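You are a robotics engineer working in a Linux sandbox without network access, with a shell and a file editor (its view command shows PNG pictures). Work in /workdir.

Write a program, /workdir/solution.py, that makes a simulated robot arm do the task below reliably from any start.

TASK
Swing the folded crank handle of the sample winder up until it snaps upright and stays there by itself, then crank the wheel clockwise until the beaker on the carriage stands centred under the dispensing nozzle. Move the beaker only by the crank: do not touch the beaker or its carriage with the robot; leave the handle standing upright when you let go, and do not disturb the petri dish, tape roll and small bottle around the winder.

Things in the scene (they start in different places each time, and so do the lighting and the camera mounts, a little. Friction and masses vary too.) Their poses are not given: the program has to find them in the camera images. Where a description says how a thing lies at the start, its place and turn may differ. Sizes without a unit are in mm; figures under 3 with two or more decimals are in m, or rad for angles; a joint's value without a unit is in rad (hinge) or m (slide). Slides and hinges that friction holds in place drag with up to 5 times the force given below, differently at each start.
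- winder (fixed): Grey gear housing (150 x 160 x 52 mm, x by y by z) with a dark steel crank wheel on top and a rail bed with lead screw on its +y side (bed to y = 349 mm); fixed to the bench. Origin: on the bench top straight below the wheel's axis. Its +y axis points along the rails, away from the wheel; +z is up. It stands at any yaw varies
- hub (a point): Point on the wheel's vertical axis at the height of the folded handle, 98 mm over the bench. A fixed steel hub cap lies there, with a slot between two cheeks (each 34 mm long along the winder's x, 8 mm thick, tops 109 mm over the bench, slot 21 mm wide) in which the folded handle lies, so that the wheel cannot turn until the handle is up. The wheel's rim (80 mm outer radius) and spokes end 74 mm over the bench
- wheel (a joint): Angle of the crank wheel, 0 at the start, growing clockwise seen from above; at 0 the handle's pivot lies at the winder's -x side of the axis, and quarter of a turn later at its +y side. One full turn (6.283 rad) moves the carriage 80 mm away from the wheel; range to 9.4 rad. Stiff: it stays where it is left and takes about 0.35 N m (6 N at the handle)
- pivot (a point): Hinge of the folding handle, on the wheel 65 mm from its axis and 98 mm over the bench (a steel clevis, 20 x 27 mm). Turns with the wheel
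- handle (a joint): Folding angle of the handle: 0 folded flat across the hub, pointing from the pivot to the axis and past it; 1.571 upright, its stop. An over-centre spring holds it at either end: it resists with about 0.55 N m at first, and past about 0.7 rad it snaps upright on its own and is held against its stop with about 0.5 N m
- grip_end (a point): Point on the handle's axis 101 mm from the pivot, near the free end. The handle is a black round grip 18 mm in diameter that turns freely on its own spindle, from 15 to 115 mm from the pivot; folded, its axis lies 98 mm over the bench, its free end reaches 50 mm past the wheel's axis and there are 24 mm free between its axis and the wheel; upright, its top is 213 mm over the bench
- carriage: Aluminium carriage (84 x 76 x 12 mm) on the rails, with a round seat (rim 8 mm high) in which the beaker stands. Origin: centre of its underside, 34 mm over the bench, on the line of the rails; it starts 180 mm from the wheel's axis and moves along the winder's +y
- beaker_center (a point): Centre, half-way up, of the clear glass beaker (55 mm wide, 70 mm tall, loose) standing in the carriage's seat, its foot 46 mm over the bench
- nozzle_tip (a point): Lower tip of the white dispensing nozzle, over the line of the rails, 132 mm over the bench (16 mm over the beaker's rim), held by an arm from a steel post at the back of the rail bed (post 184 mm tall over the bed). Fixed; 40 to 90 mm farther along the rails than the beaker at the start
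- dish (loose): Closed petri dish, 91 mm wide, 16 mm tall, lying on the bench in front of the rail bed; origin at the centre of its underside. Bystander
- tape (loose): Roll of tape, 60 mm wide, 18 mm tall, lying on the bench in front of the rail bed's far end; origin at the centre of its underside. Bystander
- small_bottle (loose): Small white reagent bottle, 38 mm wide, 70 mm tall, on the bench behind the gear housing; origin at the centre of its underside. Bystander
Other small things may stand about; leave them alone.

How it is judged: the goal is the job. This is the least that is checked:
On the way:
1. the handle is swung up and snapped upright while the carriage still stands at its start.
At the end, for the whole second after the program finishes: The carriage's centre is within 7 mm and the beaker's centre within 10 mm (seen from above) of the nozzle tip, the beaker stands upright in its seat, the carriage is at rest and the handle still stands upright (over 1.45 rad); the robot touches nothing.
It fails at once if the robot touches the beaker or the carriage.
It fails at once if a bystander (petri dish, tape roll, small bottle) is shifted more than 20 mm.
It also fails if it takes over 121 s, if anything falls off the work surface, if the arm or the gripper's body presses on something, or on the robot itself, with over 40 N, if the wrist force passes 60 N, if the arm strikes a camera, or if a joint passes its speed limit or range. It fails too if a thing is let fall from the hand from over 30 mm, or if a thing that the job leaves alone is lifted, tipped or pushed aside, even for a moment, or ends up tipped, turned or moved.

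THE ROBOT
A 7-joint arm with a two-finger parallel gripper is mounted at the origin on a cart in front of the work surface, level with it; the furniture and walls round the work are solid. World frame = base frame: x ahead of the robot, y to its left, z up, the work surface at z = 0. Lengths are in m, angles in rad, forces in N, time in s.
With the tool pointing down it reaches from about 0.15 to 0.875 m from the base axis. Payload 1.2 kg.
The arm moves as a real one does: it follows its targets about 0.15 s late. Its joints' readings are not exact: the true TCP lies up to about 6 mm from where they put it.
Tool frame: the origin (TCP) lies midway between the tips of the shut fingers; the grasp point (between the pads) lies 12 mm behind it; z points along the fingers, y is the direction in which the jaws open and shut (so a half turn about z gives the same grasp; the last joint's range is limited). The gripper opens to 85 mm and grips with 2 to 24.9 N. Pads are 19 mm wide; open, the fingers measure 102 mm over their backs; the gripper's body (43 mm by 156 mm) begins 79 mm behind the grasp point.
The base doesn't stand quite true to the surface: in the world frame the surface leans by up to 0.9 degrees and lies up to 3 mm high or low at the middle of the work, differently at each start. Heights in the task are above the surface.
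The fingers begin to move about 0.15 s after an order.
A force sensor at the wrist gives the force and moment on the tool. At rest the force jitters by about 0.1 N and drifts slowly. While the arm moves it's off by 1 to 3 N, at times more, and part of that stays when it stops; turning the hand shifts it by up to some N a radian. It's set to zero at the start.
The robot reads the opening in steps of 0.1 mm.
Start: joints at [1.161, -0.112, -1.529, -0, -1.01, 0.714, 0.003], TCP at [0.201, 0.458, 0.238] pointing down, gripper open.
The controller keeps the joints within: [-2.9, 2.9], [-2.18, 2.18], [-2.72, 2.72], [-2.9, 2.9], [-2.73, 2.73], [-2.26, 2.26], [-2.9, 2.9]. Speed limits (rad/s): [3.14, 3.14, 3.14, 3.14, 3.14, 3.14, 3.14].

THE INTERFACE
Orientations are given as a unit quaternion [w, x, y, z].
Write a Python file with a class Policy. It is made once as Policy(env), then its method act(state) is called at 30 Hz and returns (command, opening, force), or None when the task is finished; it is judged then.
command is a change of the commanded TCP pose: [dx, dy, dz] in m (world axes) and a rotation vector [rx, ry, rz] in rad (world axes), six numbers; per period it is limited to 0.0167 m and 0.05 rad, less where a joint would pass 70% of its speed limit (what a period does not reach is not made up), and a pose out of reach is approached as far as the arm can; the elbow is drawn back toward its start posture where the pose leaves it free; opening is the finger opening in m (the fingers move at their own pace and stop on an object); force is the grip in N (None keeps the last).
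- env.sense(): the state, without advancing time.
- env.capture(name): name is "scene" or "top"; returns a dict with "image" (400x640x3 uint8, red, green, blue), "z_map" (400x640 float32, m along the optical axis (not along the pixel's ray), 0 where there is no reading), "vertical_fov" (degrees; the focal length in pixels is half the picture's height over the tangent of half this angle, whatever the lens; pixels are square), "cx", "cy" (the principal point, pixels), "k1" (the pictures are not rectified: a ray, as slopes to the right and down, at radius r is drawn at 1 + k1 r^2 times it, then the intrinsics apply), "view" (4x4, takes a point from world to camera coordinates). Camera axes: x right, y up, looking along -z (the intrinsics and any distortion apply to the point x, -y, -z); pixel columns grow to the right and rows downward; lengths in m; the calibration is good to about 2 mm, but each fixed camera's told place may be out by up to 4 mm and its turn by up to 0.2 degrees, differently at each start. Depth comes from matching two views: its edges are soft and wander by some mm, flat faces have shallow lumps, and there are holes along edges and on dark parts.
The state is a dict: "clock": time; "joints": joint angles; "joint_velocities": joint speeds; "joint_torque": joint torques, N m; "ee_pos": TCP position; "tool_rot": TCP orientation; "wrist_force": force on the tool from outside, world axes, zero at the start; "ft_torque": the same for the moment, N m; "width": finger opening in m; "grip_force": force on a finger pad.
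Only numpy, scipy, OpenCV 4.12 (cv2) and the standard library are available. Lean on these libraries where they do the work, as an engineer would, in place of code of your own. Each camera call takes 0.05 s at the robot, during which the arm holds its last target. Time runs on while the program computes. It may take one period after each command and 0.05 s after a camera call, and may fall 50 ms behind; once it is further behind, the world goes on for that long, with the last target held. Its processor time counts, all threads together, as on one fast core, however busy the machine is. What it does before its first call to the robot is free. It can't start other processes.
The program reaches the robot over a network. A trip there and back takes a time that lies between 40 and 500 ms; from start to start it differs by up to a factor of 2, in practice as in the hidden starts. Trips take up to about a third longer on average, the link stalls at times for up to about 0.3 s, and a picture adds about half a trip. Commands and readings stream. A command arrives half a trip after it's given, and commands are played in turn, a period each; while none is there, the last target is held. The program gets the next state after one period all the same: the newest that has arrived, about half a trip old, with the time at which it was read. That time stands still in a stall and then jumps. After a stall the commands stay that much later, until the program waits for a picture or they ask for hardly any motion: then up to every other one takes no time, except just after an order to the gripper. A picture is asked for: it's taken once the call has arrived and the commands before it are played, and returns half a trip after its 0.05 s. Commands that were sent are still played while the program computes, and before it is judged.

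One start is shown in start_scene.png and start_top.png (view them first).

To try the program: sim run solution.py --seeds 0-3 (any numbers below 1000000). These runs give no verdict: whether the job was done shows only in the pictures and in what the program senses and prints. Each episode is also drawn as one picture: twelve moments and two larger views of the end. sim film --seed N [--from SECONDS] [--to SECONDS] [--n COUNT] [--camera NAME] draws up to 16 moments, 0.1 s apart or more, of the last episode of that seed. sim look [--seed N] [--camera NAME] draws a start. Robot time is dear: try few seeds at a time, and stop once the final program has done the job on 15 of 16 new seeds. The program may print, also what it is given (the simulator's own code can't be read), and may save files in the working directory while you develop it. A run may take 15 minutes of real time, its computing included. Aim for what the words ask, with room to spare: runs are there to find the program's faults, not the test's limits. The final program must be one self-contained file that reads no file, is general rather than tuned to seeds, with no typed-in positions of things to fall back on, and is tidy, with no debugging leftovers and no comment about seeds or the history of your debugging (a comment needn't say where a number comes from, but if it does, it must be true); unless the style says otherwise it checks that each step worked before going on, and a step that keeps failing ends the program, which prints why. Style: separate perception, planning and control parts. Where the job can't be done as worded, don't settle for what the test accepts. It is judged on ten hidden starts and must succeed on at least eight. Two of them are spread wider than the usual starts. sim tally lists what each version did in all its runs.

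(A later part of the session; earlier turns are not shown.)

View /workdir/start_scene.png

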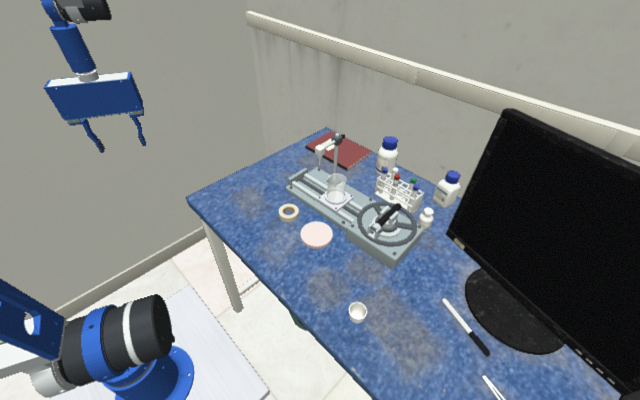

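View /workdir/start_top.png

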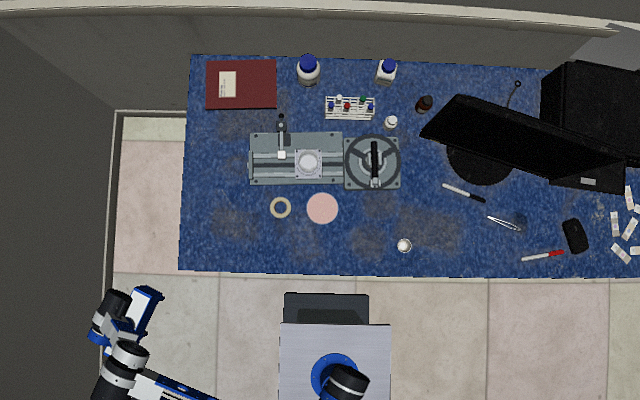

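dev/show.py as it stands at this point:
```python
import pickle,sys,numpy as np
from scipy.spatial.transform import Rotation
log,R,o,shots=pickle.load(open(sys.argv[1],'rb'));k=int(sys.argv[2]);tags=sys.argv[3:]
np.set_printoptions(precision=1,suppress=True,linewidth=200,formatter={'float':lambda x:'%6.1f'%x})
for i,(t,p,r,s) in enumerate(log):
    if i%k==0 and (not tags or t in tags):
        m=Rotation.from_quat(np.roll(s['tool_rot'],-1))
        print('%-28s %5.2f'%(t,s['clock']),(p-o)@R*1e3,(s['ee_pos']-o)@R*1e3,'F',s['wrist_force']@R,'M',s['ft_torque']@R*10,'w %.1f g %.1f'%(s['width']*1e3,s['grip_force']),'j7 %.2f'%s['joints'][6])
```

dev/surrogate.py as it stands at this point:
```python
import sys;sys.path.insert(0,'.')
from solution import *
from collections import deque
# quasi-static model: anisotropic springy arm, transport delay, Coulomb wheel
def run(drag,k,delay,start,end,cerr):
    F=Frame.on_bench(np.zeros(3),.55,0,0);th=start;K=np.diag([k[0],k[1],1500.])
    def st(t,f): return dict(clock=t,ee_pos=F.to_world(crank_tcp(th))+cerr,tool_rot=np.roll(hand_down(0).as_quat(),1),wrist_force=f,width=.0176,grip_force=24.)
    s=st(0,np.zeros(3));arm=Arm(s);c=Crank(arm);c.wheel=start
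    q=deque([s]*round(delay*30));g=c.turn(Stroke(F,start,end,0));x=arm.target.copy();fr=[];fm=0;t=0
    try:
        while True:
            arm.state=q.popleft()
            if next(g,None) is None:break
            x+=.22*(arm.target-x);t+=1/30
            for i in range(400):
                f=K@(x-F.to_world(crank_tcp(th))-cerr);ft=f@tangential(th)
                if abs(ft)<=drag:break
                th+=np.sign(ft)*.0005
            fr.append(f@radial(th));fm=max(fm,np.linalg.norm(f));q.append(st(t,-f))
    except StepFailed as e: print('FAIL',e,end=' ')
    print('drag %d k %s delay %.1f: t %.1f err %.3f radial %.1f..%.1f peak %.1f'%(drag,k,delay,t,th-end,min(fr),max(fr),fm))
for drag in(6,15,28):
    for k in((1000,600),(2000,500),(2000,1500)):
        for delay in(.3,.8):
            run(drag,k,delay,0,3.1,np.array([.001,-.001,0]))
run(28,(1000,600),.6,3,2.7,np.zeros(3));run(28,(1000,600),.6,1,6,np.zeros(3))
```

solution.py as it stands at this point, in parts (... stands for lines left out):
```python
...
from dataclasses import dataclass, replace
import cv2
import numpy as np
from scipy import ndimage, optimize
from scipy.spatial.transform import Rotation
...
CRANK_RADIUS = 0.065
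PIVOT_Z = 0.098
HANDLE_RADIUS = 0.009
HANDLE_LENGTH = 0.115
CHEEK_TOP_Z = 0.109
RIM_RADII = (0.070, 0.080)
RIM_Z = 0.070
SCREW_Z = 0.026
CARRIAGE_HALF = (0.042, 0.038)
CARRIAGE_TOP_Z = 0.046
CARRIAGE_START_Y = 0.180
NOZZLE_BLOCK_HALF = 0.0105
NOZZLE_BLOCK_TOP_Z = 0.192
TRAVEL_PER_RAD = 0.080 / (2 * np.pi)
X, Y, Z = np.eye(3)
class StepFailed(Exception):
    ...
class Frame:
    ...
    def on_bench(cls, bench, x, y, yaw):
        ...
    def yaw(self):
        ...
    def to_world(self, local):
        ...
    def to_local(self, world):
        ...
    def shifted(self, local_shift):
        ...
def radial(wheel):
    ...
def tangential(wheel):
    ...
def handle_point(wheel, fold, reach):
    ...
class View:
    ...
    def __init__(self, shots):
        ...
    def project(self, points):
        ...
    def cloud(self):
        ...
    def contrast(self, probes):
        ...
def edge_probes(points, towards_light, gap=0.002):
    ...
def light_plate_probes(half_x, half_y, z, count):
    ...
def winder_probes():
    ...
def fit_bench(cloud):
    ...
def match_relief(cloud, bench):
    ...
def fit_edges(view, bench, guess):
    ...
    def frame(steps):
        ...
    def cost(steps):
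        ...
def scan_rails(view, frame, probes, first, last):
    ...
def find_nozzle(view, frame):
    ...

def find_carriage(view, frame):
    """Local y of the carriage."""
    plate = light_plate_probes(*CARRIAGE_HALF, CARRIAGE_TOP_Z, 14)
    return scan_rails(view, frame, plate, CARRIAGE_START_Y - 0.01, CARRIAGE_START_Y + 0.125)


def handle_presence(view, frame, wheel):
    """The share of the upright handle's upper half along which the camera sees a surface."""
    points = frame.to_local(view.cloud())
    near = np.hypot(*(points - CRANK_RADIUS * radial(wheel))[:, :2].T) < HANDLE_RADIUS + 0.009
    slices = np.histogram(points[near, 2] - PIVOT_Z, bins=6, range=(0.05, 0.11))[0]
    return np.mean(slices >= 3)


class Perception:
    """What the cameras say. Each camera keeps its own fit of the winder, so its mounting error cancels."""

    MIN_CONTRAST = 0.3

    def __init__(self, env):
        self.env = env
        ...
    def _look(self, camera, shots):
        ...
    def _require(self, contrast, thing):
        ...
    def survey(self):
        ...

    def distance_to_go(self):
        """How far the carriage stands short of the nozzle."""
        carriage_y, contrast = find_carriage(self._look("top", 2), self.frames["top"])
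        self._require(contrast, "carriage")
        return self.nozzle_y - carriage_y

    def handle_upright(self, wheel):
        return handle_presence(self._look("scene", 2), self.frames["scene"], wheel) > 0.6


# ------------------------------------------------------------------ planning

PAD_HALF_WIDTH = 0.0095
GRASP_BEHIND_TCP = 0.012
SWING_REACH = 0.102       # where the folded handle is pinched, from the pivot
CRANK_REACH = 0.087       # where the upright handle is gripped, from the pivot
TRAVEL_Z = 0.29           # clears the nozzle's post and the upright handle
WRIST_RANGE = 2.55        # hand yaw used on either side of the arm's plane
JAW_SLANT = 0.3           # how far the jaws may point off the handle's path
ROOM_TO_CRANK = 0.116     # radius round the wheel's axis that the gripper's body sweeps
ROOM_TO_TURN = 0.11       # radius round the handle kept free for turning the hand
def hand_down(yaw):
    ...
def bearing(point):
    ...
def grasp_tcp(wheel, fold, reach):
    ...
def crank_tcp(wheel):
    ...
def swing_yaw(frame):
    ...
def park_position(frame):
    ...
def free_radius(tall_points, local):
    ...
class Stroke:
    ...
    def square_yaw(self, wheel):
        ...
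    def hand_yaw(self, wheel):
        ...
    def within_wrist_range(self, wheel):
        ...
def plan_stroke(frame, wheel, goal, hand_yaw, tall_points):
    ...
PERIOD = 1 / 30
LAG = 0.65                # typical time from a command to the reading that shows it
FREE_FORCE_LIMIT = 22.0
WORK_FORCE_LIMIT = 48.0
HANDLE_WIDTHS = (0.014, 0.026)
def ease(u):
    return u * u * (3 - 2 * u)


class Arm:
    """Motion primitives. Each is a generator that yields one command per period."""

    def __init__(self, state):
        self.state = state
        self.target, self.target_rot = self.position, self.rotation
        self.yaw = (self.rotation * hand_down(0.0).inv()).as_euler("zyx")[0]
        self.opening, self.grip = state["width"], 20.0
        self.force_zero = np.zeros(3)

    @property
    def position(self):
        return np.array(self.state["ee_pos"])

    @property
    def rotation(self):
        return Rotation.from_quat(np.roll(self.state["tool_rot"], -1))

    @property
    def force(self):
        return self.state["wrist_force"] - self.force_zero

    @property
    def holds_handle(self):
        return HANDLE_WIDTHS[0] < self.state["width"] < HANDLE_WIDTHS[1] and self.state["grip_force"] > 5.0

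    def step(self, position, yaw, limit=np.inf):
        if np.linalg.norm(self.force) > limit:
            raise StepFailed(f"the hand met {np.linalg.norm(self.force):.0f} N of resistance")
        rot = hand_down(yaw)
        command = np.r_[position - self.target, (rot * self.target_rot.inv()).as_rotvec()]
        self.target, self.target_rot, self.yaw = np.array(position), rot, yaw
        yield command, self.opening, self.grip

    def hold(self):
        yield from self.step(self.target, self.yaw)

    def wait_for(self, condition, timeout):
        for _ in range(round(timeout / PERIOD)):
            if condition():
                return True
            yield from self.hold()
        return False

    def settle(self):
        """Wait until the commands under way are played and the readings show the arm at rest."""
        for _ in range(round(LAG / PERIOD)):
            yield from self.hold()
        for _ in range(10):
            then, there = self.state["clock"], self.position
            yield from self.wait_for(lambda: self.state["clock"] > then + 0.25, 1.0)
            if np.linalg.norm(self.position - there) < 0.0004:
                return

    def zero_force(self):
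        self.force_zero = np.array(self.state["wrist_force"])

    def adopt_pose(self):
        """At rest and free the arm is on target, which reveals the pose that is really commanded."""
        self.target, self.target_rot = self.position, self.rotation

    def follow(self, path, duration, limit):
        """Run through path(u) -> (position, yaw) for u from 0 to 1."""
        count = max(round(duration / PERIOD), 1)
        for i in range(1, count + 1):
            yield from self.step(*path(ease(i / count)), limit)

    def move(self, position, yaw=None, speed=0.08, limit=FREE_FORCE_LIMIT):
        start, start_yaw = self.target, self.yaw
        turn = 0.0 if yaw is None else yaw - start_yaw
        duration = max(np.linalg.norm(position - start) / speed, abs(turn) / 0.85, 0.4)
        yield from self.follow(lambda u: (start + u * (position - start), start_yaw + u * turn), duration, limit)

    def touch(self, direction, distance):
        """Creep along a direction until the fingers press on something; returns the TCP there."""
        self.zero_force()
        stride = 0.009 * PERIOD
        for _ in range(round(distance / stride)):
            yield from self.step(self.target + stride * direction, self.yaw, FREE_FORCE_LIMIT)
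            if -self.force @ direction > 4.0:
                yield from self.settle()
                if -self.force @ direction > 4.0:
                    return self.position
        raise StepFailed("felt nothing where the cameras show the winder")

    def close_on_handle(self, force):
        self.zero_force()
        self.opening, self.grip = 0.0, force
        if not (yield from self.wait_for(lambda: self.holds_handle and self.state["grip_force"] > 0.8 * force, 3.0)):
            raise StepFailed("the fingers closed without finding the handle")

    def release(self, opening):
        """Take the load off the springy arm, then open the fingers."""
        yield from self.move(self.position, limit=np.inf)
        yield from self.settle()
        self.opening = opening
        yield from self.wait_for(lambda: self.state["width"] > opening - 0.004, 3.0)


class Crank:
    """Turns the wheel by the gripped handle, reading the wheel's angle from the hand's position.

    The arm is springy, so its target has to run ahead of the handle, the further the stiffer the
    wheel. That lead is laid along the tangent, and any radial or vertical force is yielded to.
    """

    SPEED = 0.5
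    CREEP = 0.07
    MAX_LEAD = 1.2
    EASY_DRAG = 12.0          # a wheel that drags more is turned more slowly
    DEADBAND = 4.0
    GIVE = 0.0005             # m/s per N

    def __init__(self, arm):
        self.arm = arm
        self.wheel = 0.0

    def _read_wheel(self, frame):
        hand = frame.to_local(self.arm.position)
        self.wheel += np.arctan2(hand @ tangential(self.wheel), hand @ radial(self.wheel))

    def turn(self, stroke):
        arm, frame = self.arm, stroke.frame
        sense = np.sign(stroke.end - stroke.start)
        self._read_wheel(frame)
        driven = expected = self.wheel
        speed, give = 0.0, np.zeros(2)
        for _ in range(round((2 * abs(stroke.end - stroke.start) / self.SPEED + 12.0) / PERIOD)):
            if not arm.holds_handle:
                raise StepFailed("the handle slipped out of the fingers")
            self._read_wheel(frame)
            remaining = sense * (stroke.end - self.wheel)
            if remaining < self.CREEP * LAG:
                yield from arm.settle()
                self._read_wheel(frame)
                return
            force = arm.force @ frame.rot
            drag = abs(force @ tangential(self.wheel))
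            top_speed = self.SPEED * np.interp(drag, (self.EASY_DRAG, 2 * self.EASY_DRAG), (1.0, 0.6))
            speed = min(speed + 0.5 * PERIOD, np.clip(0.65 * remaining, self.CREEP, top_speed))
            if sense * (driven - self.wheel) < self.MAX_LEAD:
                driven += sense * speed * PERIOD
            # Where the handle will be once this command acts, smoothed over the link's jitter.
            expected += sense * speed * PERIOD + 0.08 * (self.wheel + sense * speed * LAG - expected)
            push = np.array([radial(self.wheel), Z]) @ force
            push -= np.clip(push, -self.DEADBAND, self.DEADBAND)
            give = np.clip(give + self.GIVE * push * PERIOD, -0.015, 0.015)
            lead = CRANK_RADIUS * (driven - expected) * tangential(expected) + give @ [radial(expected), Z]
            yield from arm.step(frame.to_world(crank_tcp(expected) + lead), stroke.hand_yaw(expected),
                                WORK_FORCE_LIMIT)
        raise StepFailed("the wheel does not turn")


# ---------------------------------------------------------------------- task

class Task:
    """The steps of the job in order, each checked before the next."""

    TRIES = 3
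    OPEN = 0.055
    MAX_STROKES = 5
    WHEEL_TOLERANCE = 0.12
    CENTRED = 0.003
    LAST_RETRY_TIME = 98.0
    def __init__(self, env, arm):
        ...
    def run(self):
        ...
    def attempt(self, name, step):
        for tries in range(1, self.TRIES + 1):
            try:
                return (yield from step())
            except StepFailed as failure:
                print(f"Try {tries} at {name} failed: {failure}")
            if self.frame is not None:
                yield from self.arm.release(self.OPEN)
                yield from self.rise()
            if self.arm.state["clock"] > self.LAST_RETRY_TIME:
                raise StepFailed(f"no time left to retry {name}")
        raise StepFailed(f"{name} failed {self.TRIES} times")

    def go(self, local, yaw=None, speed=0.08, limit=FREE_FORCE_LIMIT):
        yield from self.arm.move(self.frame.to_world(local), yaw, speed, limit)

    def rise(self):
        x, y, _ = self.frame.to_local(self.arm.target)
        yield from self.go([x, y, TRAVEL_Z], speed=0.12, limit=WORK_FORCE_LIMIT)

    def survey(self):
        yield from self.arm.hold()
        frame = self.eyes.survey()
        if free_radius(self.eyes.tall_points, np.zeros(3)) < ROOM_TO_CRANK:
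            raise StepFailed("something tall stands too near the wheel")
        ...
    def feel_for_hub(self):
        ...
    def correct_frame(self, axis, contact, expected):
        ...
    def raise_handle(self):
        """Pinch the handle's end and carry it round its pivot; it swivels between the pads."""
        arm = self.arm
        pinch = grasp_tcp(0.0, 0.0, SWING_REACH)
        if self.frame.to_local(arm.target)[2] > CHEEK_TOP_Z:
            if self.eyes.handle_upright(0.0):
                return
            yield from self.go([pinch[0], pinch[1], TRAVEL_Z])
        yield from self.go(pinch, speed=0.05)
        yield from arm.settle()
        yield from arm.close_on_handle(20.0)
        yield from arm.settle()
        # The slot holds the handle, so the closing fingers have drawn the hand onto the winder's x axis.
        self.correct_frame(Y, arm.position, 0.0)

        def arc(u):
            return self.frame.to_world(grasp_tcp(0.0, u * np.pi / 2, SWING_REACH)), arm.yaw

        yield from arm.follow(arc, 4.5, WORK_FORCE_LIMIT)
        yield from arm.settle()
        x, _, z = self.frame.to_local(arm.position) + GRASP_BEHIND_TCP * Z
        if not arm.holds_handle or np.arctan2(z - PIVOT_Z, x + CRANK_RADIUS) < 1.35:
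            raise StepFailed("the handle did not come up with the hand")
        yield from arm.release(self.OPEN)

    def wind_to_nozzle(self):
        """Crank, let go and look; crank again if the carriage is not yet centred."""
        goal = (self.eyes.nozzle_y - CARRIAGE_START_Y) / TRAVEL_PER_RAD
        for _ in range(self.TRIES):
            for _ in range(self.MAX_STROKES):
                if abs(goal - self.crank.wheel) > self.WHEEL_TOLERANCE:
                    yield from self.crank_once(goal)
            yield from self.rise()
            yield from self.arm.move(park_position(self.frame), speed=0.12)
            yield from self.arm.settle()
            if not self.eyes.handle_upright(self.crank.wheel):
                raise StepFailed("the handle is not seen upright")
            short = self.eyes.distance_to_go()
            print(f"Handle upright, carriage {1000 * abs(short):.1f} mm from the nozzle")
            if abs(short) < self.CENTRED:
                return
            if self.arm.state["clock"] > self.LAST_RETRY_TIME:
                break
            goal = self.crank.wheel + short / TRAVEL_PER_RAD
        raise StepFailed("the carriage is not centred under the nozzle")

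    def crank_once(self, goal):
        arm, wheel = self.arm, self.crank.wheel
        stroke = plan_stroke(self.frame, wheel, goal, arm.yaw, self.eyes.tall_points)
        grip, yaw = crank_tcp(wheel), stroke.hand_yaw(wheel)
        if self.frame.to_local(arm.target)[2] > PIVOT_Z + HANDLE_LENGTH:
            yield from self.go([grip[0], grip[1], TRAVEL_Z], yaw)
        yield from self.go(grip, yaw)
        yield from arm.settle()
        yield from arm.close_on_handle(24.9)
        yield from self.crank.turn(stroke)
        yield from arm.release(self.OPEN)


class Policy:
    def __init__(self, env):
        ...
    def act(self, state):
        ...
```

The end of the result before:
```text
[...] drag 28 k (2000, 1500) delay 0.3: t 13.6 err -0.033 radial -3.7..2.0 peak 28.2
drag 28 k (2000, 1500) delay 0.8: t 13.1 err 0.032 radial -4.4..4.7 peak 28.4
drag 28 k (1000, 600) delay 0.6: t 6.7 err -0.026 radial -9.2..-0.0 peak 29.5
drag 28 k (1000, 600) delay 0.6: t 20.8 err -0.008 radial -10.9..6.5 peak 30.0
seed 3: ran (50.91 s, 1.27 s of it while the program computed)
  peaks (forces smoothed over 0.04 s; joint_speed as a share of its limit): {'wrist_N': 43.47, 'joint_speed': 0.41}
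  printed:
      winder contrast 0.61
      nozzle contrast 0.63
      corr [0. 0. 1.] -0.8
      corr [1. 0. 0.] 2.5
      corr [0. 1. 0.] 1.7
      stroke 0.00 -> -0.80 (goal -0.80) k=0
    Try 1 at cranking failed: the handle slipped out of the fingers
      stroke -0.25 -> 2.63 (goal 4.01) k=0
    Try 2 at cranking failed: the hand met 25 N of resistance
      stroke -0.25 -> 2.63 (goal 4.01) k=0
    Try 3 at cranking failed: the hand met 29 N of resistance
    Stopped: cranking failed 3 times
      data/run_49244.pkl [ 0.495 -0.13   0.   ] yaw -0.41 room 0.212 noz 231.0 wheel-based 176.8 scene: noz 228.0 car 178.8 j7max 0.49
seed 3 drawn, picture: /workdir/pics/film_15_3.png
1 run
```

```bash
cd /workdir; python3 dev/show.py data/run_49244.pkl 6 | awk '$2>32.5' | cut -c1-170;  sim film --seed 3 --from 34 --to 46 --n 12
```

```text
raise_handle/release         32.52 [ -66.9   -0.8  188.7] [ -67.4   -2.2  188.7] F [   0.1    1.7   -0.8] M [   4.3   -0.0   -0.1] w 21.2 g 1.2 j7 0.18
raise_handle/release         32.71 [ -66.9   -0.8  188.7] [ -67.1   -6.2  188.7] F [   0.4    0.1   -0.0] M [  -0.0    0.1    0.1] w 44.5 g 0.0 j7 0.18
co/go                        32.92 [ -66.2   -0.5  182.8] [ -67.0   -5.9  188.7] F [   0.1   -0.4    0.1] M [  -0.1    0.0    0.1] w 54.9 g 0.0 j7 0.18
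co/go                        33.12 [ -65.0   -0.0  173.3] [ -67.2   -3.2  188.7] F [  -0.1   -0.2    0.3] M [  -0.0   -0.1    0.1] w 55.0 g 0.0 j7 0.18
co/settle                    33.30 [ -65.0   -0.0  173.0] [ -66.7   -0.1  186.8] F [   0.3   -0.3    0.5] M [   0.1    0.1    0.0] w 55.0 g 0.0 j7 0.18
co/settle                    33.52 [ -65.0   -0.0  173.0] [ -65.9    1.1  176.6] F [   0.3    0.0    0.6] M [   0.1    0.0    0.1] w 55.0 g 0.0 j7 0.18
co/settle                    33.72 [ -65.0   -0.0  173.0] [ -65.4    0.6  173.3] F [   0.2    0.1   -0.0] M [  -0.0   -0.1    0.0] w 55.0 g 0.0 j7 0.18
co/settle                    33.88 [ -65.0   -0.0  173.0] [ -65.1    0.3  173.1] F [  -0.2   -0.1   -0.1] M [  -0.0    0.0    0.0] w 55.0 g 0.0 j7 0.18
co/close_on_handle           34.11 [ -65.0   -0.0  173.0] [ -65.1    0.1  172.9] F [   0.0   -0.2   -0.1] M [  -0.1   -0.0    0.1] w 55.0 g 0.0 j7 0.18
co/close_on_handle           34.32 [ -65.0   -0.0  173.0] [ -65.1    0.1  172.9] F [   0.1    0.1   -0.2] M [  -0.2   -0.0    0.0] w 55.0 g 0.0 j7 0.18
co/close_on_handle           34.50 [ -65.0   -0.0  173.0] [ -65.1    0.0  172.9] F [   0.1   -0.3   -0.0] M [  -0.1   -0.0    0.0] w 55.0 g 0.0 j7 0.18
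co/close_on_handle           34.72 [ -65.0   -0.0  173.0] [ -65.1    0.1  172.9] F [   0.1   -0.0   -0.1] M [   0.0   -0.0    0.1] w 42.0 g 0.0 j7 0.18
co/turn                      34.91 [ -65.0   -0.2  173.0] [ -65.1   -0.1  172.9] F [   0.1   -1.0    0.8] M [  -0.3   -0.1    0.1] w 17.6 g 20.6 j7 0.18
co/turn                      35.11 [ -65.0   -1.1  173.0] [ -65.1   -0.1  172.9] F [   0.0   -0.0    0.2] M [   1.1    0.2    0.0] w 17.6 g 24.9 j7 0.18
co/turn                      35.32 [ -65.0   -3.4  173.0] [ -65.1   -0.1  172.9] F [   0.0   -0.2    0.2] M [   0.7    0.1    0.1] w 17.6 g 24.9 j7 0.18
co/turn                      35.51 [ -64.8   -7.0  173.0] [ -65.1   -0.1  172.9] F [  -0.4   -0.4    0.8] M [   0.7    0.2    0.1] w 17.6 g 24.9 j7 0.15
co/turn                      35.71 [ -64.1  -11.9  173.0] [ -65.1   -0.3  172.9] F [  -0.0    2.0    2.2] M [   4.4    0.9   -0.2] w 17.6 g 24.9 j7 0.10
co/turn                      35.90 [ -62.8  -17.9  173.0] [ -65.0   -0.6  172.8] F [  -1.1    5.6    2.6] M [   9.4    1.8   -0.3] w 17.6 g 24.9 j7 0.03
co/turn                      36.09 [ -60.6  -23.9  173.0] [ -65.0   -3.9  172.8] F [  -1.3    7.1    3.9] M [   9.0    1.6   -0.2] w 17.6 g 24.9 j7 -0.06
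co/turn                      36.32 [ -58.1  -29.2  173.0] [ -64.4   -9.6  172.8] F [  -0.5    5.9    2.4] M [   8.3    1.3   -0.1] w 17.6 g 24.9 j7 -0.17
co/turn                      36.52 [ -55.5  -33.9  173.0] [ -64.2  -10.8  172.8] F [  -2.0   11.8    2.7] M [  19.6    2.6   -0.7] w 17.6 g 24.9 j7 -0.27
co/turn                      36.72 [ -52.6  -38.3  173.2] [ -64.1  -11.3  172.6] F [  -4.3   17.8    6.6] M [  28.9    5.4   -0.9] w 17.6 g 25.0 j7 -0.35
co/turn                      36.91 [ -50.2  -42.2  173.5] [ -64.0  -11.7  172.6] F [  -6.0   22.1    7.6] M [  36.5    8.8   -1.4] w 17.6 g 25.1 j7 -0.41
co/turn                      37.12 [ -48.4  -45.7  173.8] [ -63.9  -12.0  172.5] F [  -7.6   26.7    7.6] M [  44.9   12.6   -1.8] w 17.7 g 25.1 j7 -0.45
co/turn                      37.31 [ -46.6  -49.2  174.3] [ -63.5  -12.3  172.4] F [  -9.5   30.5    8.7] M [  51.3   15.4   -2.1] w 17.7 g 25.0 j7 -0.47
co/turn                      37.52 [ -44.7  -52.6  174.7] [ -63.0  -12.5  172.3] F [ -10.2   33.7    8.6] M [  57.7   17.7   -2.6] w 17.7 g 25.0 j7 -0.46
co/turn                      37.71 [ -42.8  -56.0  175.1] [ -62.7  -12.7  172.3] F [ -11.4   36.6    7.9] M [  63.5   19.3   -2.9] w 17.8 g 24.9 j7 -0.45
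co/turn                      37.92 [ -40.8  -59.3  175.5] [ -63.4  -14.0  172.3] F [ -12.6   38.8    8.1] M [  67.0   23.5   -2.8] w 17.8 g 24.8 j7 -0.46
co/turn                      38.11 [ -38.6  -62.5  176.0] [ -64.6  -16.4  172.3] F [ -14.9   38.6    9.8] M [  68.1   28.9   -0.5] w 17.7 g 24.8 j7 -0.47
release                      38.32 [ -45.3  -52.4  175.0] [ -48.9  -52.4  172.1] F [  -2.8    4.6   -0.8] M [   3.5    1.9   -0.1] w 0.5 g 0.0 j7 -0.47
release                      38.48 [ -57.8  -33.5  173.1] [ -42.2  -64.2  173.9] F [   0.1   -0.4   -0.0] M [  -0.8    0.1   -0.0] w 0.5 g 0.0 j7 -0.48
release                      38.72 [ -64.5  -23.4  172.1] [ -40.3  -59.6  176.0] F [   0.8    0.6    0.2] M [   0.3   -0.3   -0.0] w 0.5 g 0.0 j7 -0.48
release/settle               38.92 [ -64.5  -23.4  172.1] [ -51.6  -41.7  174.7] F [  -1.0   -1.3   -0.3] M [  -0.1    0.0   -0.0] w 0.5 g 0.0 j7 -0.45
release/settle               39.12 [ -64.5  -23.4  172.1] [ -59.4  -29.9  173.5] F [   1.9   -0.8    0.6] M [  -1.9   -2.4   -0.2] w 0.5 g 1.3 j7 -0.42
release/settle               39.32 [ -64.5  -23.4  172.1] [ -61.0  -28.2  173.5] F [   3.3   -4.9    0.8] M [  -7.4   -4.8   -0.3] w 0.5 g 3.0 j7 -0.41
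release/settle               39.49 [ -64.5  -23.4  172.1] [ -60.7  -27.9  173.7] F [   3.4   -4.5    0.3] M [  -6.5   -3.8   -0.2] w 0.5 g 2.1 j7 -0.41
release                      39.71 [ -64.5  -23.4  172.1] [ -60.8  -27.8  173.7] F [   2.9   -5.0    1.6] M [  -7.0   -4.7   -0.3] w 0.5 g 3.0 j7 -0.41
release                      39.92 [ -64.5  -23.4  172.1] [ -60.8  -27.8  173.7] F [   3.2   -4.9    1.6] M [  -7.2   -4.7   -0.2] w 0.5 g 3.0 j7 -0.41
release                      40.11 [ -64.5  -23.4  172.1] [ -60.8  -27.8  173.6] F [   3.4   -4.8    1.7] M [  -7.3   -5.0   -0.4] w 0.6 g 3.2 j7 -0.41
release                      40.31 [ -64.5  -23.4  172.1] [ -59.1  -27.8  174.1] F [   3.1   -5.9    2.5] M [  -8.5   -4.1   -0.2] w 21.8 g 3.6 j7 -0.41
release                      40.51 [ -64.5  -23.4  172.1] [ -68.5  -25.0  172.0] F [  -2.3   -2.0    2.3] M [  -1.7    3.6    0.8] w 47.8 g 1.1 j7 -0.41
rise/go                      40.71 [ -64.5  -23.4  185.1] [ -66.9  -18.0  171.7] F [  -1.9   -0.4    0.6] M [   0.3    2.6    0.4] w 54.9 g 0.7 j7 -0.41
rise/go                      40.91 [ -64.5  -23.4  215.9] [ -66.1  -16.6  171.7] F [  -1.2    0.9    0.4] M [   1.4    2.2    0.2] w 55.0 g 0.7 j7 -0.41
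rise/go                      41.10 [ -64.5  -23.4  252.0] [ -67.4  -19.3  175.4] F [  -1.0   -0.1   -1.3] M [   0.3    1.6    0.2] w 55.0 g 0.5 j7 -0.41
rise/go                      41.31 [ -64.5  -23.4  280.7] [ -67.7  -22.0  201.4] F [  -1.6    0.2   -1.6] M [  -0.6    4.4    0.7] w 55.0 g 1.3 j7 -0.41
co/go                        41.49 [ -64.5  -23.3  290.0] [ -60.0  -22.6  233.3] F [  -0.2   -1.2   -0.2] M [   0.0    0.1    0.0] w 55.0 g 0.0 j7 -0.40
co/go                        41.72 [ -63.6  -18.8  290.0] [ -60.2  -23.0  270.8] F [  -0.2   -1.2   -1.0] M [  -0.0    0.0   -0.1] w 55.0 g 0.0 j7 -0.40
co/go                        41.90 [ -63.0  -16.0  289.8] [ -62.7  -23.3  288.0] F [   0.1   -0.5    0.5] M [  -0.1    0.1    0.0] w 55.0 g 0.0 j7 -0.41
co/go                        42.12 [ -63.0  -16.0  282.1] [ -63.3  -22.1  290.3] F [   0.1    0.8    0.4] M [  -0.1   -0.0   -0.0] w 55.0 g 0.0 j7 -0.30
co/go                        42.30 [ -63.0  -16.0  265.4] [ -63.0  -18.4  290.3] F [  -0.1   -0.3    0.2] M [   0.0    0.0   -0.0] w 55.0 g 0.0 j7 -0.15
co/go                        42.51 [ -63.0  -16.0  243.4] [ -61.3  -16.7  289.3] F [   0.6   -0.9    0.4] M [   0.0   -0.2    0.1] w 55.0 g 0.0 j7 -0.11
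co/go                        42.71 [ -63.0  -16.0  219.6] [ -62.1  -15.9  274.6] F [  -0.0   -0.8    0.3] M [   0.1    0.0    0.1] w 55.0 g 0.0 j7 -0.10
co/go                        42.92 [ -63.0  -16.0  197.6] [ -62.8  -15.7  252.6] F [   0.3    0.7    0.4] M [  -0.0   -0.0   -0.0] w 55.0 g 0.0 j7 -0.10
co/go                        43.12 [ -63.0  -16.0  180.9] [ -63.0  -15.7  229.8] F [   0.2   -0.0    0.1] M [  -0.1   -0.0    0.1] w 55.0 g 0.0 j7 -0.10
co/go                        43.30 [ -63.0  -16.0  173.2] [ -62.6  -15.6  212.2] F [  -0.8    0.1   17.2] M [   4.7    3.9   -0.1] w 55.0 g 8.3 j7 -0.11
release                      43.51 [ -62.6  -15.7  186.8] [ -57.9  -14.3  211.0] F [  -7.4   -2.7   40.9] M [   7.7   15.0    1.5] w 55.0 g 18.1 j7 -0.11
release                      43.70 [ -62.1  -15.3  207.8] [ -41.8  -13.6  204.7] F [   2.4    4.8   11.4] M [  12.6   -1.2    0.6] w 55.0 g 2.6 j7 -0.11
release/settle               43.92 [ -62.0  -15.2  211.9] [ -63.7  -12.9  179.4] F [  -1.2    2.7   -1.8] M [   3.5    0.4   -0.0] w 55.0 g 0.7 j7 -0.10
release/settle               44.11 [ -62.0  -15.2  211.9] [ -66.2  -13.9  193.8] F [  -0.5    3.7   -4.2] M [   5.9    1.6    0.0] w 55.0 g 1.9 j7 -0.11
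release/settle               44.29 [ -62.0  -15.2  211.9] [ -63.7  -13.6  207.0] F [  -1.1    4.3   -4.6] M [   7.2    1.7   -0.1] w 55.0 g 2.3 j7 -0.10
release/settle               44.48 [ -62.0  -15.2  211.9] [ -63.4  -13.7  209.3] F [  -1.0    4.8   -5.2] M [   8.1    1.8   -0.1] w 55.0 g 2.5 j7 -0.10
release/settle               44.72 [ -62.0  -15.2  211.9] [ -63.6  -13.8  209.3] F [  -1.1    5.1   -5.6] M [   8.1    1.7   -0.1] w 55.0 g 2.6 j7 -0.10
rise/go                      44.90 [ -62.0  -15.2  228.7] [ -63.6  -13.8  209.3] F [  -1.2    5.1   -5.6] M [   8.0    1.8   -0.1] w 55.0 g 2.6 j7 -0.10
rise/go                      45.11 [ -62.0  -15.2  262.5] [ -63.7  -13.8  209.4] F [  -0.9    4.9   -6.0] M [   7.9    1.6   -0.1] w 55.0 g 2.6 j7 -0.10
rise/go                      45.30 [ -62.0  -15.2  287.8] [ -59.0  -18.7  220.6] F [   1.4   -0.3    0.4] M [   0.1   -0.2    0.1] w 55.0 g 0.0 j7 -0.10
co/go                        45.51 [ -62.2  -15.4  290.0] [ -60.1  -16.9  251.3] F [  -1.0    0.5    0.4] M [  -0.0    0.1    0.0] w 55.0 g 0.0 j7 -0.10
co/go                        45.70 [ -62.9  -15.9  290.0] [ -60.2  -16.8  280.7] F [   0.3   -0.7    0.9] M [  -0.1    0.0    0.1] w 55.0 g 0.0 j7 -0.10
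co/go                        45.92 [ -63.0  -16.0  287.3] [ -61.9  -15.6  290.2] F [  -0.1   -0.2   -0.0] M [  -0.1   -0.1    0.1] w 55.0 g 0.0 j7 -0.10
co/go                        46.08 [ -63.0  -16.0  274.6] [ -62.8  -15.1  290.0] F [  -0.0   -0.3   -0.1] M [  -0.2   -0.1    0.0] w 55.0 g 0.0 j7 -0.10
co/go                        46.32 [ -63.0  -16.0  254.8] [ -62.7  -15.0  289.9] F [  -0.2   -0.1   -0.2] M [  -0.1    0.2    0.0] w 55.0 g 0.0 j7 -0.10
co/go                        46.52 [ -63.0  -16.0  231.5] [ -62.3  -15.1  280.0] F [  -0.3   -0.6   -0.4] M [   0.0    0.0   -0.0] w 55.0 g 0.0 j7 -0.10
co/go                        46.72 [ -63.0  -16.0  208.2] [ -62.8  -15.6  261.8] F [  -0.5   -0.2    0.1] M [  -0.1    0.1   -0.0] w 55.0 g 0.0 j7 -0.10
co/go                        46.88 [ -63.0  -16.0  188.4] [ -63.1  -15.7  244.9] F [  -0.2    0.4    0.8] M [  -0.0   -0.0    0.0] w 55.0 g 0.0 j7 -0.10
co/go                        47.11 [ -63.0  -16.0  175.7] [ -63.1  -15.8  218.6] F [  -0.1   -0.6   -0.7] M [  -0.0    0.0   -0.1] w 55.0 g 0.0 j7 -0.10
release                      47.31 [ -62.9  -15.9  177.7] [ -61.1  -14.8  211.1] F [  -5.1   -1.5   28.9] M [   6.4    9.4    0.5] w 55.0 g 12.8 j7 -0.11
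release                      47.52 [ -62.2  -15.4  200.2] [ -42.2  -15.4  209.8] F [  -0.3   -2.0   39.1] M [   6.0    1.5   -0.9] w 55.0 g 17.8 j7 -0.09
release/settle               47.67 [ -61.8  -15.2  211.4] [ -65.7  -14.2  179.3] F [  -4.0    4.7    4.8] M [  13.3    5.6   -0.2] w 55.0 g 3.8 j7 -0.10
release/settle               47.92 [ -61.8  -15.2  211.4] [ -67.6  -14.7  186.4] F [  -0.3    3.7   -3.1] M [   4.3    1.4    0.1] w 55.0 g 1.3 j7 -0.11
release/settle               48.10 [ -61.8  -15.2  211.4] [ -64.1  -14.2  204.0] F [  -1.9    3.7   -3.7] M [   6.5    1.6    0.0] w 55.0 g 2.1 j7 -0.10
release/settle               48.30 [ -61.8  -15.2  211.4] [ -63.2  -14.3  208.7] F [  -0.8    4.9   -5.0] M [   7.8    1.7   -0.1] w 55.0 g 2.5 j7 -0.10
release/settle               48.50 [ -61.8  -15.2  211.4] [ -63.1  -14.3  209.2] F [  -1.0    4.9   -5.1] M [   7.8    1.7   -0.1] w 55.0 g 2.5 j7 -0.10
rise/go                      48.72 [ -61.8  -15.2  216.2] [ -63.1  -14.3  209.2] F [  -1.2    5.1   -5.2] M [   7.7    1.7   -0.2] w 55.0 g 2.5 j7 -0.10
rise/go                      48.89 [ -61.8  -15.2  244.8] [ -63.1  -14.3  209.2] F [  -0.9    5.1   -5.0] M [   7.7    1.7   -0.2] w 55.0 g 2.5 j7 -0.10
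rise/go                      49.12 [ -61.8  -15.2  277.7] [ -63.3  -14.7  211.7] F [  -1.2    3.4   -1.7] M [   4.5    1.0   -0.2] w 55.0 g 0.6 j7 -0.10
                             49.32 [ -61.8  -15.2  290.0] [ -60.1  -19.3  236.6] F [  -0.2    0.6    0.9] M [   0.5    0.2   -0.0] w 55.0 g 0.0 j7 -0.10
picture: /workdir/pics/part_0_3.png
```

View /workdir/pics/part_0_3.png

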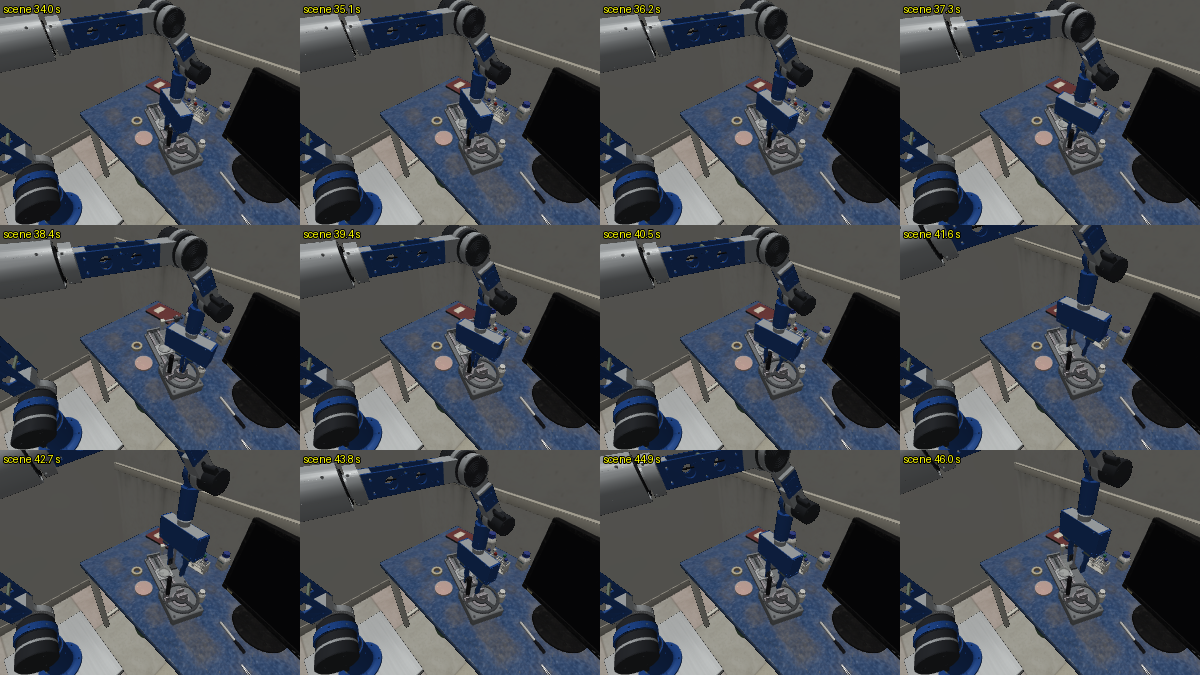

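```bash
cd /workdir; python3 - <<'E'
s=open('dev/rest.py').read()
def rep(a,b):
    global s
    assert s.count(a)==1,a
    s=s.replace(a,b)
a=s.index('def handle_presence');b=s.index('class Perception')
s=s[:a]+'''def find_upright_handle(view, frame):
    """The wheel angle (within one turn) at which the handle stands upright, or None if it does not."""
    points = frame.to_local(view.cloud())
    points -= 0.7 * HANDLE_RADIUS * (view.view[2, :3] @ frame.rot) * [1, 1, 0]   # from its near side to its axis
    points = points[(abs(np.hypot(points[:, 0], points[:, 1]) - CRANK_RADIUS) < 0.02)
                    & (points[:, 2] > PIVOT_Z + 0.05) & (points[:, 2] < PIVOT_Z + 0.11)]
    if len(points) < 20:
        return None
    x, y, _ = np.median(points, axis=0)
    wheel = np.arctan2(y, -x)
    on_axis = np.hypot(*(points - CRANK_RADIUS * radial(wheel))[:, :2].T) < HANDLE_RADIUS + 0.006
    slices = np.histogram(points[on_axis, 2] - PIVOT_Z, bins=6, range=(0.05, 0.11))[0]
    return wheel if np.count_nonzero(slices >= 3) >= 4 else None


'''+s[b:]
a=s.index('    def handle_upright');b=s.index('# ------------------------------------------------------------------ planning')
s=s[:a]+'''    def upright_handle(self):
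        return find_upright_handle(self._look("scene", 2), self.frames["scene"])


'''+s[b:]
rep('''        speed, give = 0.0, np.zeros(2)
''','''        speed, wheel_rate, give = 0.0, 0.0, np.zeros(2)
''')
rep('''            self._read_wheel(frame)
            remaining''','''            before = self.wheel
            self._read_wheel(frame)
            wheel_rate += self.SMOOTHING * ((self.wheel - before) / PERIOD - wheel_rate)
            remaining''')
rep('''            expected += sense * speed * PERIOD + 0.08 * (self.wheel + sense * speed * LAG - expected)
''','''            expected += wheel_rate * PERIOD + self.SMOOTHING * (self.wheel + wheel_rate * LAG - expected)
''')
rep('''    MAX_LEAD = 1.2
''','''    MAX_LEAD = 0.9
    SMOOTHING = 0.06
''')
rep('''                yield from self.arm.release(self.OPEN)
                yield from self.rise()
''','''                yield from self.back_off()
''')
rep('''    def rise(self):
        x, y, _ = self.frame.to_local(self.arm.target)
        yield from self.go([x, y, TRAVEL_Z], speed=0.12, limit=WORK_FORCE_LIMIT)
''','''    def rise(self, limit=WORK_FORCE_LIMIT):
        x, y, _ = self.frame.to_local(self.arm.target)
        yield from self.go([x, y, TRAVEL_Z], speed=0.12, limit=limit)

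    def park(self):
        yield from self.rise()
        yield from self.arm.move(park_position(self.frame), speed=0.12)
        yield from self.arm.settle()

    def back_off(self):
        """Get clear after a failure, whatever force the hand is under."""
        if self.arm.holds_handle:
            yield from self.arm.release(self.OPEN)
        yield from self.rise(np.inf)
        yield from self.arm.settle()
        self.arm.opening = self.OPEN
        self.arm.zero_force()

    def hand_is_raised(self):
        return self.frame.to_local(self.arm.target)[2] > PIVOT_Z + HANDLE_LENGTH
''')
rep('''        if self.frame.to_local(arm.target)[2] > CHEEK_TOP_Z:
            if self.eyes.handle_upright(0.0):
                return
            yield from self.go([pinch[0], pinch[1], TRAVEL_Z])
        yield from self.go(pinch, speed=0.05)
''','''        if self.hand_is_raised():
            yield from self.park()
            if self.eyes.upright_handle() is not None:
                return
            yield from self.go([pinch[0], pinch[1], TRAVEL_Z])
            yield from self.go([pinch[0], pinch[1], CHEEK_TOP_Z + 0.015])
        yield from self.go(pinch, speed=0.04)
''')
a=s.index('    def wind_to_nozzle');b=s.index('    def crank_once')
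s=s[:a]+'''    def wind_to_nozzle(self):
        """Crank, let go and look; crank again if the carriage is not yet centred."""
        to_go = self.eyes.nozzle_y - CARRIAGE_START_Y
        if self.hand_is_raised():
            to_go = yield from self.inspect()
        for _ in range(self.TRIES):
            goal = self.crank.wheel + to_go / TRAVEL_PER_RAD
            for _ in range(self.MAX_STROKES):
                if abs(goal - self.crank.wheel) > self.WHEEL_TOLERANCE:
                    yield from self.crank_once(goal)
            to_go = yield from self.inspect()
            if abs(to_go) < self.CENTRED:
                print(f"Done: handle upright, carriage {1000 * abs(to_go):.1f} mm from the nozzle")
                return
            if self.arm.state["clock"] > self.LAST_RETRY_TIME:
                break
        raise StepFailed(f"the carriage stands {1000 * abs(to_go):.1f} mm from the nozzle")

    def inspect(self):
        """With the hand away, check that the handle stands; returns how far the carriage has to go."""
        yield from self.park()
        seen = self.eyes.upright_handle()
        if seen is None:
            raise StepFailed("the handle is not seen upright")
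        drift = (seen - self.crank.wheel + np.pi) % (2 * np.pi) - np.pi
        if abs(drift) > self.WHEEL_TOLERANCE:
            self.crank.wheel += drift
        return self.eyes.distance_to_go()

'''+s[b:]
rep('''        if self.frame.to_local(arm.target)[2] > PIVOT_Z + HANDLE_LENGTH:
            yield from self.go([grip[0], grip[1], TRAVEL_Z], yaw)
        yield from self.go(grip, yaw)
''','''        if self.hand_is_raised():
            yield from self.go([grip[0], grip[1], PIVOT_Z + HANDLE_LENGTH + 0.04], yaw)
        yield from self.go(grip, yaw, speed=0.03)
''')
rep("LAST_RETRY_TIME = 98.0","LAST_RETRY_TIME = 96.0")
open('dev/rest.py','w').write(s)
w=open('dev/wrap.py').read()
a=w.index('_hc=');b=w.index('_cf=')
w=w[:a]+'''_hc=find_upright_handle
def find_upright_handle(*a):
    c=_hc(*a);print('  handle seen at',c);return c
'''+w[b:]
open('dev/wrap.py','w').write(w)
E
cat dev/perception.py dev/rest.py > solution.py; cat solution.py dev/wrap.py > dev/logged.py
python3 dev/surrogate.py
python3 - <<'E'
import sys,pickle,glob;sys.path.insert(0,'.')
from solution import *
for f in glob.glob('data/run_*'):
    log,R,o,shots=pickle.load(open(f,'rb'))
    class E:
        def capture(s,n): return shots[0 if n=='top' else 2][1]
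    p=Perception(E());p.survey();sc=[c for n,c in shots if n=='scene']
    print(f,find_upright_handle(View(sc[:1]),p.frames['scene']),find_upright_handle(View(sc[-2:]),p.frames['scene']),(p.nozzle_y-.18)/TRAVEL_PER_RAD)
E
tail -n 10 dev/stress.py > dev/stress_tail.py; cat dev/stress_tail.py
```

```text
drag 6 k (1000, 600) delay 0.3: t 9.9 err -0.034 radial -1.5..3.9 peak 7.2
drag 6 k (1000, 600) delay 0.8: t 9.3 err 0.053 radial -4.6..9.6 peak 11.3
drag 6 k (2000, 500) delay 0.3: t 10.2 err -0.034 radial -2.9..5.8 peak 8.3
drag 6 k (2000, 500) delay 0.8: t 9.5 err 0.066 radial -12.1..13.0 peak 14.3
drag 6 k (2000, 1500) delay 0.3: t 9.6 err -0.033 radial -3.2..6.4 peak 8.7
drag 6 k (2000, 1500) delay 0.8: t 9.0 err 0.064 radial -8.9..17.1 peak 18.2
drag 15 k (1000, 600) delay 0.3: t 10.9 err -0.032 radial -3.2..5.6 peak 16.0
drag 15 k (1000, 600) delay 0.8: t 10.4 err 0.026 radial -9.3..12.6 peak 19.6
drag 15 k (2000, 500) delay 0.3: t 11.5 err -0.028 radial -6.4..7.2 peak 16.7
drag 15 k (2000, 500) delay 0.8: t 11.3 err 0.055 radial -13.2..15.6 peak 21.6
drag 15 k (2000, 1500) delay 0.3: t 10.3 err -0.033 radial -5.1..8.3 peak 17.1
drag 15 k (2000, 1500) delay 0.8: t 9.8 err 0.047 radial -10.5..20.8 peak 25.7
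drag 28 k (1000, 600) delay 0.3: t 14.9 err -0.031 radial -6.1..5.6 peak 28.7
drag 28 k (1000, 600) delay 0.8: t 15.5 err 0.007 radial -8.6..7.7 peak 29.3
drag 28 k (2000, 500) delay 0.3: t 18.0 err -0.038 radial -9.1..11.5 peak 30.3
drag 28 k (2000, 500) delay 0.8: t 23.8 err -0.032 radial -11.4..13.9 peak 31.2
drag 28 k (2000, 1500) delay 0.3: t 13.6 err -0.031 radial -6.1..8.4 peak 29.2
drag 28 k (2000, 1500) delay 0.8: t 13.1 err 0.025 radial -12.1..22.1 peak 35.6
drag 28 k (1000, 600) delay 0.6: t 7.0 err -0.069 radial -5.1..2.0 peak 28.5
drag 28 k (1000, 600) delay 0.6: t 21.2 err 0.001 radial -5.7..6.3 peak 28.7
data/run_48587.pkl None 3.134081670145469 3.2201324699295384
data/run_50190.pkl None -0.5461849224946018 5.753041546886311
data/run_53414.pkl None 0.6129216048748094 6.8525989756427395
data/run_49244.pkl None None 3.553926689373454
_co=Task.crank_once;N=[0]
def co(s,goal):
    N[0]+=1
    yield from _co(s,-.8 if N[0]==1 else goal)
Task.crank_once=co
_sv=Perception.survey;_d=Perception.distance_to_go
def sv(s):
    f=_sv(s);s.true=s.nozzle_y;s.nozzle_y+=.006;return f
def dg(s): s.nozzle_y=s.true;return _d(s)
Perception.survey=sv;Perception.distance_to_go=dg
```

```bash
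cd /workdir; python3 - <<'E'
s=open('dev/rest.py').read()
a='''            expected += wheel_rate * PERIOD + self.SMOOTHING * (self.wheel + wheel_rate * LAG - expected)
'''
assert a in s
s=s.replace(a,'''            rate = (wheel_rate + sense * speed) / 2
            expected += rate * PERIOD + self.SMOOTHING * (self.wheel + rate * LAG - expected)
''').replace("SMOOTHING = 0.06","SMOOTHING = 0.08").replace("MAX_LEAD = 0.9","MAX_LEAD = 1.0")
open('dev/rest.py','w').write(s)
E
cat dev/perception.py dev/rest.py > solution.py; cat solution.py dev/wrap.py > dev/logged.py
python3 dev/surrogate.py
cat dev/logged.py - > dev/stress.py <<'E'
_co=Task.crank_once;N=[0]
def co(s,goal):
    N[0]+=1
    yield from _co(s,-.8 if N[0]==1 else goal+.5 if N[0]==2 else goal)
Task.crank_once=co
_d=Perception.distance_to_go;M=[0]
def dg(s):
    M[0]+=1;d=_d(s);print('  to go %.1f at %.1f'%(d*1e3,0));return d+(.006 if M[0]==1 else 0)
Perception.distance_to_go=dg
Task.LAST_RETRY_TIME=115
E
sim run dev/stress.py --seeds 3
```

```text
drag 6 k (1000, 600) delay 0.3: t 9.9 err -0.032 radial -1.1..1.0 peak 6.1
drag 6 k (1000, 600) delay 0.8: t 9.3 err 0.057 radial -1.5..3.0 peak 6.7
drag 6 k (2000, 500) delay 0.3: t 10.2 err -0.035 radial -2.8..3.5 peak 6.9
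drag 6 k (2000, 500) delay 0.8: t 9.5 err 0.031 radial -3.2..4.3 peak 7.4
drag 6 k (2000, 1500) delay 0.3: t 9.6 err -0.034 radial -2.1..1.9 peak 6.3
drag 6 k (2000, 1500) delay 0.8: t 9.0 err 0.067 radial -4.0..6.2 peak 8.6
drag 15 k (1000, 600) delay 0.3: t 10.9 err -0.034 radial -3.3..1.8 peak 15.3
drag 15 k (1000, 600) delay 0.8: t 10.4 err 0.035 radial -2.6..4.2 peak 15.6
drag 15 k (2000, 500) delay 0.3: t 11.6 err -0.032 radial -8.1..8.5 peak 17.2
drag 15 k (2000, 500) delay 0.8: t 11.0 err 0.022 radial -10.1..10.0 peak 18.1
drag 15 k (2000, 1500) delay 0.3: t 10.3 err -0.034 radial -2.6..1.9 peak 15.2
drag 15 k (2000, 1500) delay 0.8: t 9.8 err 0.055 radial -5.4..7.8 peak 16.9
drag 28 k (1000, 600) delay 0.3: t 14.8 err -0.035 radial -6.9..4.9 peak 28.8
drag 28 k (1000, 600) delay 0.8: t 14.5 err 0.014 radial -8.3..6.7 peak 29.1
drag 28 k (2000, 500) delay 0.3: t 15.3 err -0.027 radial -14.1..12.7 peak 30.7
drag 28 k (2000, 500) delay 0.8: t 16.4 err 0.031 radial -20.9..15.7 peak 34.9
drag 28 k (2000, 1500) delay 0.3: t 13.6 err -0.033 radial -3.3..1.9 peak 28.2
drag 28 k (2000, 1500) delay 0.8: t 13.1 err 0.031 radial -5.6..9.3 peak 29.5
drag 28 k (1000, 600) delay 0.6: t 6.7 err -0.047 radial -6.6..-0.0 peak 28.7
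drag 28 k (1000, 600) delay 0.6: t 20.9 err -0.004 radial -9.4..6.5 peak 29.5
seed 3: ran (99.25 s, 1.38 s of it while the program computed)
  peaks (forces smoothed over 0.04 s; joint_speed as a share of its limit): {'wrist_N': 45.29, 'joint_speed': 0.61}
  printed:
      winder contrast 0.61
      nozzle contrast 0.63
      corr [0. 0. 1.] -0.8
      corr [1. 0. 0.] 2.5
      corr [0. 1. 0.] 1.7
      stroke 0.00 -> -0.80 (goal -0.80) k=0
    Try 1 at cranking failed: the handle slipped out of the fingers
      handle seen at -0.11703857792276659
      carriage contrast 0.46
      to go 47.5 at 0.0
      stroke -0.12 -> 2.64 (goal 4.58) k=0
      stroke 2.63 -> 4.08 (goal 4.08) k=1
      handle seen at -2.232871236172426
      carriage contrast 0.44
      to go -5.8 at 0.0
      stroke 4.07 -> 3.62 (goal 3.62) k=1
      handle seen at -2.6784126262189902
      carriage contrast 0.44
      to go -0.5 at 0.0
    Done: handle upright, carriage 0.5 mm from the nozzle
      data/run_49244.pkl [ 0.495 -0.13   0.   ] yaw -0.41 room 0.212 noz 225.0 wheel-based 226.2 scene: noz 228.0 car 224.0 j7max 2.56
seed 3 drawn, picture: /workdir/pics/film_16_3.png
1 run
```

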